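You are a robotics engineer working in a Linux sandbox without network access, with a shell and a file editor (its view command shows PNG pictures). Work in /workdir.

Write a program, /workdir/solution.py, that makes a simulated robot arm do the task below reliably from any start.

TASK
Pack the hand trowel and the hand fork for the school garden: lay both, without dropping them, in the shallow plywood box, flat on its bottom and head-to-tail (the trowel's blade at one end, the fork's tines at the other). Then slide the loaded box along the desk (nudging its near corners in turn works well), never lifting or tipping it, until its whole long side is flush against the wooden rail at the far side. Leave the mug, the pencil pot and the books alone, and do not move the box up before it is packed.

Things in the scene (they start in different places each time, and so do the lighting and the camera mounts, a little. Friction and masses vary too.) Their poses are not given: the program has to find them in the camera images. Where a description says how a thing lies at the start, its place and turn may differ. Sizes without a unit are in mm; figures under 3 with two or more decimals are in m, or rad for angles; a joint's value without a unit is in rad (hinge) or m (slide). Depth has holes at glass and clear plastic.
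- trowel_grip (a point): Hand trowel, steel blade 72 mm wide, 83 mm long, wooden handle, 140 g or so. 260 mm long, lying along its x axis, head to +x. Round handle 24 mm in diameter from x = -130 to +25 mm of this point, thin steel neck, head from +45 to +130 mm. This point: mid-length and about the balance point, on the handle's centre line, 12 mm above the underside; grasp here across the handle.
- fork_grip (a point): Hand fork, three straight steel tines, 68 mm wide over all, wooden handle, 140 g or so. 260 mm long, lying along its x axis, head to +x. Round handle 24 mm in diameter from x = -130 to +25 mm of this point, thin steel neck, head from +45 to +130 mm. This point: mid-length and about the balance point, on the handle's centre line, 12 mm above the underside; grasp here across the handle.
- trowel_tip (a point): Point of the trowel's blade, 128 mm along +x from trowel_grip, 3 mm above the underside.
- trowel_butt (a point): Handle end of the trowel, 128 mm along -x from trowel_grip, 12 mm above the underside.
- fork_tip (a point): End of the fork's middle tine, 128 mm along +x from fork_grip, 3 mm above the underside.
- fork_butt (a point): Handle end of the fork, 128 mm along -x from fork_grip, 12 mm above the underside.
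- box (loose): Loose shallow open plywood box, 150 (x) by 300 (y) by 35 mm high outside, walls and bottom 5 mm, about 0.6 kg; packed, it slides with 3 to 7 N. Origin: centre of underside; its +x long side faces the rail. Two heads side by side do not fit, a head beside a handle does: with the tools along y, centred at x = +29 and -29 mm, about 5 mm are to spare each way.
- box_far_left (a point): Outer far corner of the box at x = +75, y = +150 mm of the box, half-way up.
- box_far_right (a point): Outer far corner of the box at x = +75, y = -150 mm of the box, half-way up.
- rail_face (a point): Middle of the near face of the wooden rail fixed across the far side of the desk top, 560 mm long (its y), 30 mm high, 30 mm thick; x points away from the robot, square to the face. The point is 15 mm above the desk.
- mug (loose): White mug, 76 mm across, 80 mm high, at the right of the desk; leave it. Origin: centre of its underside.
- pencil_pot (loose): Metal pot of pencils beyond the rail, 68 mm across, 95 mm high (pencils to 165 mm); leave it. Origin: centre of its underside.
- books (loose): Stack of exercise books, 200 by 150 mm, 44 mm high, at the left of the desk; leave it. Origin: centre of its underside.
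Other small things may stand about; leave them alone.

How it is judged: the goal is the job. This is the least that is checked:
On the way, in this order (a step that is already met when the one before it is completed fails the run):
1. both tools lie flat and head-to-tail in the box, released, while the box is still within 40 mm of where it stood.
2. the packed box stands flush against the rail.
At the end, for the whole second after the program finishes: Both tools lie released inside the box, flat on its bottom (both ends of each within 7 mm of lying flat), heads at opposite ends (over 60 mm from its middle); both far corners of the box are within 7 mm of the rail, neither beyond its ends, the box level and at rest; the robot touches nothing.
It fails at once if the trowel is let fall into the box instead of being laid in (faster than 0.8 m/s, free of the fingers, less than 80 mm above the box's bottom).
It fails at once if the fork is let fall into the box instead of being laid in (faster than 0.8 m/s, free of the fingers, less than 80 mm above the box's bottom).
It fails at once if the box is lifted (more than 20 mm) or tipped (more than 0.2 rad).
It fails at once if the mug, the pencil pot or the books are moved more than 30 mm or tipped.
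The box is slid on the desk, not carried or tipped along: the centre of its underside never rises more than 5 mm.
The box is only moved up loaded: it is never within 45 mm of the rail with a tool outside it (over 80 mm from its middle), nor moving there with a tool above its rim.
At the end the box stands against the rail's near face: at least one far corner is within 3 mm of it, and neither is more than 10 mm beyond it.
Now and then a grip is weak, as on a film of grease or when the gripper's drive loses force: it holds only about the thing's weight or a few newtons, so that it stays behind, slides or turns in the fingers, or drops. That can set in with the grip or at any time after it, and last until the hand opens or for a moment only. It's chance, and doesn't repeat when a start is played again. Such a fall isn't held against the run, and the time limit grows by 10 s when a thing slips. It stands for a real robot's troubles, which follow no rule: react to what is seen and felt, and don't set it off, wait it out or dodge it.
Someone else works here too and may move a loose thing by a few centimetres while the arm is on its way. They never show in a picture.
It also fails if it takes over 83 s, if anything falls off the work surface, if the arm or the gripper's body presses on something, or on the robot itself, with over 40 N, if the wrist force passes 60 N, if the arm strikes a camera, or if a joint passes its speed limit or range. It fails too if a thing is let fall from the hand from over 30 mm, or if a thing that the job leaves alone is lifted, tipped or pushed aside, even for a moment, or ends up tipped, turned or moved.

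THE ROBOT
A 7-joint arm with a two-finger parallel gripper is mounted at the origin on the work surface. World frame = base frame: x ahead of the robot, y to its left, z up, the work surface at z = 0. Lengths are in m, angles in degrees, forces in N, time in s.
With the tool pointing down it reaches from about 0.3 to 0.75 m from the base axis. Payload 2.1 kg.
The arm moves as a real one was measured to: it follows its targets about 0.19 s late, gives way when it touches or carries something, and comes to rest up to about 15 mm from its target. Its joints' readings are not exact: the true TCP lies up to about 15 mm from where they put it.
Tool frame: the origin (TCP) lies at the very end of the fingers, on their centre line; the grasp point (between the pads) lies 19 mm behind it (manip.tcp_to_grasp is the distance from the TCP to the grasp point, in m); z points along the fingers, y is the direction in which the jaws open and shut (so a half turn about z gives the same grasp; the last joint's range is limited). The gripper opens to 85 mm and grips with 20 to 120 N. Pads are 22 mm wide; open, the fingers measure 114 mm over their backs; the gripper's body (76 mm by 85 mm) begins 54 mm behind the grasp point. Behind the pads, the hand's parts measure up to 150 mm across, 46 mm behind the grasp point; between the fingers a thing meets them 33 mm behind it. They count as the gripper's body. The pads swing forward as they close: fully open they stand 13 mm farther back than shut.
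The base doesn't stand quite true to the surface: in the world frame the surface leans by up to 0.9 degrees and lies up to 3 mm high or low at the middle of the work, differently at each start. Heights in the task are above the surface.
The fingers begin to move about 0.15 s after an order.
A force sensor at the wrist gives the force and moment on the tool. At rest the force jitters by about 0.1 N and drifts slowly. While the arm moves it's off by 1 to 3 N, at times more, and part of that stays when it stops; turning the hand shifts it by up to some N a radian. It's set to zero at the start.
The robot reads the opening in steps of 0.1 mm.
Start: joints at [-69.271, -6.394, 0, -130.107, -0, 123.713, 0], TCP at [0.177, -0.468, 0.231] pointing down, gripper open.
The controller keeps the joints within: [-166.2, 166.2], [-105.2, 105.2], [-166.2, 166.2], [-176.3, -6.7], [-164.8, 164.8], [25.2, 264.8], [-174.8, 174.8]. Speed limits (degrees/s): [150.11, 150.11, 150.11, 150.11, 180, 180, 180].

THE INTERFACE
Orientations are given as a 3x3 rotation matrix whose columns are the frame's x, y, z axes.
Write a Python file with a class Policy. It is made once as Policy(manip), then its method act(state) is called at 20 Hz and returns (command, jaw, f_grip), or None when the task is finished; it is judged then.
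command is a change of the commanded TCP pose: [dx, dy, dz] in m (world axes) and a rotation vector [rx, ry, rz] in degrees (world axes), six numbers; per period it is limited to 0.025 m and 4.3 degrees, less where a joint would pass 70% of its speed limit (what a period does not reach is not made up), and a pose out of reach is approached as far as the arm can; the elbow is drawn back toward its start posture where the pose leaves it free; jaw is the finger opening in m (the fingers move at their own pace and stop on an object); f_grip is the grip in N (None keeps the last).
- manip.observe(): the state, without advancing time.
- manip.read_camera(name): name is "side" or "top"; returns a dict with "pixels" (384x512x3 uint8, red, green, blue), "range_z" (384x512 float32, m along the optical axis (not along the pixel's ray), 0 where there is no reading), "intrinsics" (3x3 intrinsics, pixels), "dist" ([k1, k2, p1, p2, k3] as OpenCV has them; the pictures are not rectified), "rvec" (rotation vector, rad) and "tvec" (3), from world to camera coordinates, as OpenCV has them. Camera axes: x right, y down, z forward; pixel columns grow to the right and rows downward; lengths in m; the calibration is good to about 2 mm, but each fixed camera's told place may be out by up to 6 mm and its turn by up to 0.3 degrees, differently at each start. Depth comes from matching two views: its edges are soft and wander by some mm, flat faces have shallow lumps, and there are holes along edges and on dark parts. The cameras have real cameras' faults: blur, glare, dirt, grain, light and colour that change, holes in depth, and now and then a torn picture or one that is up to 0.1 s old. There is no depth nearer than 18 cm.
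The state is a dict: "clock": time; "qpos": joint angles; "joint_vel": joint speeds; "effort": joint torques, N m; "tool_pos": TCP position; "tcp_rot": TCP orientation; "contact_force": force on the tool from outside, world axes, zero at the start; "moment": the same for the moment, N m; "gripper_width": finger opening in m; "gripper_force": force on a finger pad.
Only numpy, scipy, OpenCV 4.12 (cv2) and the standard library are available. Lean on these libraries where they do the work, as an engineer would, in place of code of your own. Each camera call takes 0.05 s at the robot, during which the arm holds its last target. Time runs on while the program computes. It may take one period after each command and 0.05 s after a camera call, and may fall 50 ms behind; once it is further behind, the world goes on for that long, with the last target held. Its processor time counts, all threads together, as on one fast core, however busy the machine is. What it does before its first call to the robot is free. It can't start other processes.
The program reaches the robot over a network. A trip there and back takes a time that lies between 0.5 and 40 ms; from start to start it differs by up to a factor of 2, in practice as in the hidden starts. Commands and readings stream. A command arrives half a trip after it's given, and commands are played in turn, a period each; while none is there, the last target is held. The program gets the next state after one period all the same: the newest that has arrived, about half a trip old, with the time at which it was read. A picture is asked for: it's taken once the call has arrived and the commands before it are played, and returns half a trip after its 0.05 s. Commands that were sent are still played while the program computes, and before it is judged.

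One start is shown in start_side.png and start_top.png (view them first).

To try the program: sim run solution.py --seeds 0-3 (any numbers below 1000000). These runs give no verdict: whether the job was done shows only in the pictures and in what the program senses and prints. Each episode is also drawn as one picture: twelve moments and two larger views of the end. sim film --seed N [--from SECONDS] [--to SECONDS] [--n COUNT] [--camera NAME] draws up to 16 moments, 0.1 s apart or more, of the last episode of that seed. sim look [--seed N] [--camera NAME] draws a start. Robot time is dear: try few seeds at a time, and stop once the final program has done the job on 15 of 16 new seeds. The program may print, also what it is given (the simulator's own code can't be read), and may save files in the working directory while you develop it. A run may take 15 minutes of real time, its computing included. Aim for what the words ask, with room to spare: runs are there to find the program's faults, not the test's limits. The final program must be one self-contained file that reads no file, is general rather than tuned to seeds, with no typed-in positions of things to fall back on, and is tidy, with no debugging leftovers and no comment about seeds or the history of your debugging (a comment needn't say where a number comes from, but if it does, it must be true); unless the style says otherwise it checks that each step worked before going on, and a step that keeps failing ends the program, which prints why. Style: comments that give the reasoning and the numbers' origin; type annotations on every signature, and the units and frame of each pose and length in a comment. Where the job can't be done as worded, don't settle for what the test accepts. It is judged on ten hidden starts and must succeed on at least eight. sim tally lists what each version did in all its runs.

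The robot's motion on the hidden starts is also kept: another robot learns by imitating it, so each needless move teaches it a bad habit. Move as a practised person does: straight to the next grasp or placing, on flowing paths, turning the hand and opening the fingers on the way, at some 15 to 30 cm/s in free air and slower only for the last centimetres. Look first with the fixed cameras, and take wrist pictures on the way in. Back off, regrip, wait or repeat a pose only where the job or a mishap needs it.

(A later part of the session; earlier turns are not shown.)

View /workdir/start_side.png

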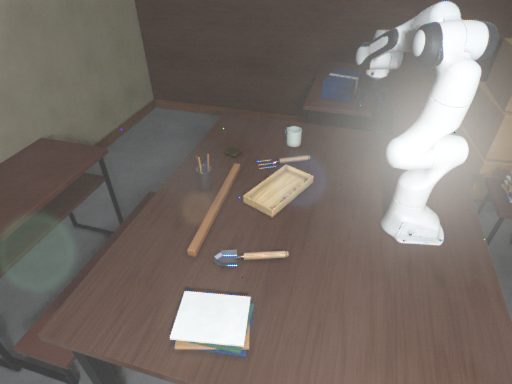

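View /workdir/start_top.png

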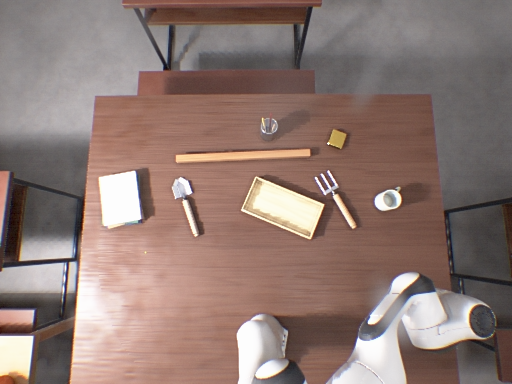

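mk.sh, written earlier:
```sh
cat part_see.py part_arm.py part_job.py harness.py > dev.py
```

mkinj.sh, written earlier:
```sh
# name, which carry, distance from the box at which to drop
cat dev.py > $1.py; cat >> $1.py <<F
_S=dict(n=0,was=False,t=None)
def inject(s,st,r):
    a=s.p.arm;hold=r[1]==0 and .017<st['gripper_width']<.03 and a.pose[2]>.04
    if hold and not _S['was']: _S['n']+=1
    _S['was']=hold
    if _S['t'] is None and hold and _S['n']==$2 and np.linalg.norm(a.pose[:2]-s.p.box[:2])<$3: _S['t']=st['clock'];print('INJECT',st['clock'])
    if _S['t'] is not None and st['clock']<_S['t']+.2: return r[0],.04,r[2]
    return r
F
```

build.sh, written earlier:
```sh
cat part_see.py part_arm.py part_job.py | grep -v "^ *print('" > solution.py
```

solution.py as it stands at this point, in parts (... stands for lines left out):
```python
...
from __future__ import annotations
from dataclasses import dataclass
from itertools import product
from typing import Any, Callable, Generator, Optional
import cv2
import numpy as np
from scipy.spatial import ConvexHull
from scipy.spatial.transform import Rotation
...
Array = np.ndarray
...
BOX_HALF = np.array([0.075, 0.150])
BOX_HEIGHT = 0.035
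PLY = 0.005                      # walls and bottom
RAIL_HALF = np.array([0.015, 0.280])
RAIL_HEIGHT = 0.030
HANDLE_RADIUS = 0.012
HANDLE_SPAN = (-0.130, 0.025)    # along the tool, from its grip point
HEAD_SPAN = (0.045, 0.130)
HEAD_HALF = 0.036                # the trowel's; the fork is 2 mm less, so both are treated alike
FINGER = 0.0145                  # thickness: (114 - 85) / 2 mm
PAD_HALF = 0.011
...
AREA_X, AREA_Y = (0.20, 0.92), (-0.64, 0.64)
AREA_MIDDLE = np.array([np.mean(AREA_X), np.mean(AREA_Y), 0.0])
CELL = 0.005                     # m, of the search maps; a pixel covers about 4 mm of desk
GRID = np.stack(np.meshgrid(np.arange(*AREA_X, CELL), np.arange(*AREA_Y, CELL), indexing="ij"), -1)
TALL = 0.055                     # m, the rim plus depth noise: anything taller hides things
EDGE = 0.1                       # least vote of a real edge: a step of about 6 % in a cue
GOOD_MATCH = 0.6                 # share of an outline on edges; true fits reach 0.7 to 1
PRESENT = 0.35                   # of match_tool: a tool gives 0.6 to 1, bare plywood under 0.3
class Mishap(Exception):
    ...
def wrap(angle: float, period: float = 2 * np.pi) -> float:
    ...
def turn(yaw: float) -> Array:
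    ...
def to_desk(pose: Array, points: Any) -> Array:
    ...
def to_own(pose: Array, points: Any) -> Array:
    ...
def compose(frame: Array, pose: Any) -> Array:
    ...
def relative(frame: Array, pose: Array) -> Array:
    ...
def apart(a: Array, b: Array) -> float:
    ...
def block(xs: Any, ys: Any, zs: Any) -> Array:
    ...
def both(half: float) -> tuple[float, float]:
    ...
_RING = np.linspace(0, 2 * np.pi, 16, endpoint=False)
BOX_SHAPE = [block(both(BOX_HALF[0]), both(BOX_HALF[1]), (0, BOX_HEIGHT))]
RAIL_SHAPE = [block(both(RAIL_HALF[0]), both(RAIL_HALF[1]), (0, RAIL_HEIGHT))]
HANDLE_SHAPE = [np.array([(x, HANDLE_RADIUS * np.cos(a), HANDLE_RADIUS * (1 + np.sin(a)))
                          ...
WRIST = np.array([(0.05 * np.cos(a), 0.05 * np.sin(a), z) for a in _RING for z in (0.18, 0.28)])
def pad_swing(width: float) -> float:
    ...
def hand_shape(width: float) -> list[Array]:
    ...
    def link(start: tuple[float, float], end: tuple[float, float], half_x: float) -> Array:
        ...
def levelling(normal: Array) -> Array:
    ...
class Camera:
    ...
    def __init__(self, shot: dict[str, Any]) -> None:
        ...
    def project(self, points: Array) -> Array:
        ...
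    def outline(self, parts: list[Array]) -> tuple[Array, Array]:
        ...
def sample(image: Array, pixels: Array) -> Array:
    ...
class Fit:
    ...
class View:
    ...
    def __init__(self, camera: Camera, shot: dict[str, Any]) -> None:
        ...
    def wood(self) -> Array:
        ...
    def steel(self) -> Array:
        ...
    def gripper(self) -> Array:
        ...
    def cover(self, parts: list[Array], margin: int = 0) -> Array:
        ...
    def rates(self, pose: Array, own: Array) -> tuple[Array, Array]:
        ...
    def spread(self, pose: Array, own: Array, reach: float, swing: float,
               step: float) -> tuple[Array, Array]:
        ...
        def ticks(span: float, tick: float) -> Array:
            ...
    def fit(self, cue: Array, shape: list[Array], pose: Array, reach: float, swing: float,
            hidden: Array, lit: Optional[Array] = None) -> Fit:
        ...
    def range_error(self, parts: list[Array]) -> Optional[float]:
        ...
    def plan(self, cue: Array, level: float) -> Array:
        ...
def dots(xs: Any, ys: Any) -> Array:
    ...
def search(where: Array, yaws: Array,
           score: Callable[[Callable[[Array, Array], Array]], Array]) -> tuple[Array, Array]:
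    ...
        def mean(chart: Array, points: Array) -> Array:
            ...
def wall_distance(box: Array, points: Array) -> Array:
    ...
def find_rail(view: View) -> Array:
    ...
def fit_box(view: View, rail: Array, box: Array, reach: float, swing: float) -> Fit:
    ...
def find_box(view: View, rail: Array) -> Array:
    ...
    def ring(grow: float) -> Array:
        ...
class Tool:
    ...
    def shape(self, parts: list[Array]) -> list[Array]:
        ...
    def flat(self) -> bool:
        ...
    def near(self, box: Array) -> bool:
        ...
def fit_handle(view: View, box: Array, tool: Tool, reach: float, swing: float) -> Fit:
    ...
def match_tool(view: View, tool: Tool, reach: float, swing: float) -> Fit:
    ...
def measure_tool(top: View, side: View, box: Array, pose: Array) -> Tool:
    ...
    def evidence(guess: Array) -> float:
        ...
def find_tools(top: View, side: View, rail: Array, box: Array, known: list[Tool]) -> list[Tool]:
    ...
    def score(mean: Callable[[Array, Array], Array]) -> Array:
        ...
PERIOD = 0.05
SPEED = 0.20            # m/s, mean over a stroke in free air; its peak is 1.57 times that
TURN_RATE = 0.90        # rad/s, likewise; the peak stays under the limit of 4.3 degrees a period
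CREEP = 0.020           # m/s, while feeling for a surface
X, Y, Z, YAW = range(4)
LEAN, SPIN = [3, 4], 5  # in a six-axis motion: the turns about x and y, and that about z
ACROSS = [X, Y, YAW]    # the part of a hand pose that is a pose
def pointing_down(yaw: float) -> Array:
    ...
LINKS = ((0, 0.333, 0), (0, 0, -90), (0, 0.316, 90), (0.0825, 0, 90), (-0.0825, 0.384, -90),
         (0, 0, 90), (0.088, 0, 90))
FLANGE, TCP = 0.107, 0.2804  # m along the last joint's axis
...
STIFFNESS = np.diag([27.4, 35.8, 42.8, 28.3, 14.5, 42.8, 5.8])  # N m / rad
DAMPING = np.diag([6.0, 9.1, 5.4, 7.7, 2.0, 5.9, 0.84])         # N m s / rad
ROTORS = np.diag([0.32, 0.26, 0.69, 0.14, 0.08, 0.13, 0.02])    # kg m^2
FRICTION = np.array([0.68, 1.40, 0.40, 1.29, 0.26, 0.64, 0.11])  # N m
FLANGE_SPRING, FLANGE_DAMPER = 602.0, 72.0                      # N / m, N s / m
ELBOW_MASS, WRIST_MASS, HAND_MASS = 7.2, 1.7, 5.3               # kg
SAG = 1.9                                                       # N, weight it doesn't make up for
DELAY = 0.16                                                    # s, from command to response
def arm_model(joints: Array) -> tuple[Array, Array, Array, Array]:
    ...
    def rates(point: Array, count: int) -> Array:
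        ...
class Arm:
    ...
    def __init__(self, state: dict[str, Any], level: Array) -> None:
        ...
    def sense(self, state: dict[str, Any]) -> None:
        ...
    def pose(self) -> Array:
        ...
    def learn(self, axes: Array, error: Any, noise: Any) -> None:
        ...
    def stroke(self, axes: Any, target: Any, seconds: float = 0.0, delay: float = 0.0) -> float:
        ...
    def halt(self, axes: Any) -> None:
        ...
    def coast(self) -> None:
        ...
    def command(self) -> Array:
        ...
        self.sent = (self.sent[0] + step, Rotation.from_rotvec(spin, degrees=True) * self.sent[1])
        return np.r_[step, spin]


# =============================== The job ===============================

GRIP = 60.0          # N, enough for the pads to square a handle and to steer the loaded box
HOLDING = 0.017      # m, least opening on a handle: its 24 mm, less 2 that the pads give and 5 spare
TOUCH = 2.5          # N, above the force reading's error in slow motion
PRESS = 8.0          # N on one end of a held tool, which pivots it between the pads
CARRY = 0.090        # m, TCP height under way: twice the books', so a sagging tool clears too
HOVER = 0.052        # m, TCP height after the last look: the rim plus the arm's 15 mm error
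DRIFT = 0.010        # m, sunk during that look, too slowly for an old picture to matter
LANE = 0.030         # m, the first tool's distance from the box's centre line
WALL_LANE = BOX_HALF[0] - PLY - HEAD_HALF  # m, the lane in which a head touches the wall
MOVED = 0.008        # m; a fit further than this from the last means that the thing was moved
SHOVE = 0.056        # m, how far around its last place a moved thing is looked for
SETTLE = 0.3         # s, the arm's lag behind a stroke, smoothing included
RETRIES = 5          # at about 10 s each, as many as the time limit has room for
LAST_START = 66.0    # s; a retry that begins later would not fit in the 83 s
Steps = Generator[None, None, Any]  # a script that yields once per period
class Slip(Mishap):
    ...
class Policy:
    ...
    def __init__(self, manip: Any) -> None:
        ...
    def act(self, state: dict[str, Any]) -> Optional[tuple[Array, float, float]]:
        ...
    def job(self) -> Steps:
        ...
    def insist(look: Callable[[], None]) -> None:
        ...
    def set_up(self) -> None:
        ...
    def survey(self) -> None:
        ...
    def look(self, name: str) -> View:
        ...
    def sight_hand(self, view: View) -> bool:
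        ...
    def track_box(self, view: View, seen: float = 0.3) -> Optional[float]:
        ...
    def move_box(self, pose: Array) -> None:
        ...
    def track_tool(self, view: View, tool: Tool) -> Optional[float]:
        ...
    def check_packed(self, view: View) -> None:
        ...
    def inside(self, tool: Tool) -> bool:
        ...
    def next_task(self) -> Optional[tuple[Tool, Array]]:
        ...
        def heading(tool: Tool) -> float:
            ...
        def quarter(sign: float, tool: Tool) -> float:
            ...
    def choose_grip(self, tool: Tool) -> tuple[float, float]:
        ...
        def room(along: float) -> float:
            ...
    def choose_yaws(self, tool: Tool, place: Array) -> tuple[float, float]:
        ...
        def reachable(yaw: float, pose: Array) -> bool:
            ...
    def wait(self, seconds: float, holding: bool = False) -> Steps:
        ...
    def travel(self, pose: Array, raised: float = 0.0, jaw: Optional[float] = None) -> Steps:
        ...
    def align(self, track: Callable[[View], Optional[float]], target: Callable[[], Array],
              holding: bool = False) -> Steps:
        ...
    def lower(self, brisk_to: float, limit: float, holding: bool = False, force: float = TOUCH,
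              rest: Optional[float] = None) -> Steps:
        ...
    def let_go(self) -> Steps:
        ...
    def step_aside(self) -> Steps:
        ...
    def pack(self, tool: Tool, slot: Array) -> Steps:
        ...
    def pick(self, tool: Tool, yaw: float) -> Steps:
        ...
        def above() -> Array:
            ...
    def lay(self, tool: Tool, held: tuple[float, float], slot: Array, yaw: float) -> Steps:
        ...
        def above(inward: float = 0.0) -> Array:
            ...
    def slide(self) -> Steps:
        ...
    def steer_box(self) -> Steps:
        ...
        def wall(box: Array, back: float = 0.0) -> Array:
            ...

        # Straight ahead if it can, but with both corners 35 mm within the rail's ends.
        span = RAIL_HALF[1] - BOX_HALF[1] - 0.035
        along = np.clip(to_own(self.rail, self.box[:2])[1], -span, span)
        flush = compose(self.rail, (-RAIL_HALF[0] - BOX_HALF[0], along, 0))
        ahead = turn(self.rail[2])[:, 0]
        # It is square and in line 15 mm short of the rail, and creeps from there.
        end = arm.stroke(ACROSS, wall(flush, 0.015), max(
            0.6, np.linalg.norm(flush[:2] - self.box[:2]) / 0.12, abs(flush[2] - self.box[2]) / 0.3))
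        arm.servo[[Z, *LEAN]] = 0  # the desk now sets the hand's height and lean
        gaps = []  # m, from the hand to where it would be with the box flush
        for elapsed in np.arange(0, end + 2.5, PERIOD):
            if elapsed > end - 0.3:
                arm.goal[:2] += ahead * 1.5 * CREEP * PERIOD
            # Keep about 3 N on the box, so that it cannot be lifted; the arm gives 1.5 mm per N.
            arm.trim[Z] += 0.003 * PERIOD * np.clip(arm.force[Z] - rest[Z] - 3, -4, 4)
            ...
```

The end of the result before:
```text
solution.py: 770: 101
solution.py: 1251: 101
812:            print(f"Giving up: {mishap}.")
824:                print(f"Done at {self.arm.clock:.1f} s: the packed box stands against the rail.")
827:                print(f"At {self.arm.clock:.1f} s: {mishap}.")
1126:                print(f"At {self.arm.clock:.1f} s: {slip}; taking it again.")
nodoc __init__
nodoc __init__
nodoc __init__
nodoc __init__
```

```bash
cd /workdir && python3 - <<'E'
s=open('part_job.py').read()
s=s.replace("# m, least opening on a handle: its 24 mm, less 2 that the pads give and 5 spare","# m, least opening on a handle: its 24 mm, less the pads' give and a margin")
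s=s.replace('''        end = arm.stroke(ACROSS, wall(flush, 0.015), max(
            0.6, np.linalg.norm(flush[:2] - self.box[:2]) / 0.12, abs(flush[2] - self.box[2]) / 0.3))
''','''        distance, angle = np.linalg.norm(flush[:2] - self.box[:2]), abs(flush[2] - self.box[2])
        seconds = max(0.6, distance / 0.12, angle / 0.3)  # m/s, rad/s: the tools don't shift
        end = arm.stroke(ACROSS, wall(flush, 0.015), seconds)
''')
open('part_job.py','w').write(s)
E
sh build.sh; sh mk.sh; sh mkinj.sh injB 2 .2; awk 'length>100{print FILENAME": "FNR": "length}' solution.py; sim run solution.py --seeds 100-103
```

```text
seed 100: ran (24.39 s, 0.5 s of it while the program computed)
  peaks (forces smoothed over 0.04 s; joint_speed as a share of its limit): {'wrist_N': 14.44, 'joint_speed': 0.62}
  printed:
    Done at 23.1 s: the packed box stands against the rail.
seed 101: ran (23.73 s, 0.72 s of it while the program computed)
  peaks (forces smoothed over 0.04 s; joint_speed as a share of its limit): {'wrist_N': 14.05, 'joint_speed': 0.59}
  printed:
    Done at 22.4 s: the packed box stands against the rail.
seed 102: ran (23.84 s, 0.44 s of it while the program computed)
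  peaks (forces smoothed over 0.04 s; joint_speed as a share of its limit): {'wrist_N': 13.72, 'joint_speed': 0.3}; upsets: ['trowel was moved 26 mm at 1.9 s']
  printed:
    Done at 22.5 s: the packed box stands against the rail.
seed 103: ran (25.68 s, 0.47 s of it while the program computed)
  peaks (forces smoothed over 0.04 s; joint_speed as a share of its limit): {'wrist_N': 14.43, 'joint_speed': 0.58}; upsets: ['trowel was moved 18 mm at 9.7 s']
  printed:
    Done at 24.4 s: the packed box stands against the rail.
seed 100 drawn, picture: /workdir/pics/film_30_100.png
seed 101 drawn, picture: /workdir/pics/film_30_101.png
seed 102 drawn, picture: /workdir/pics/film_30_102.png
seed 103 drawn, picture: /workdir/pics/film_30_103.png
4 run
```

View /workdir/pics/film_30_100.png

View /workdir/pics/film_30_101.png

View /workdir/pics/film_30_102.png

View /workdir/pics/film_30_103.png

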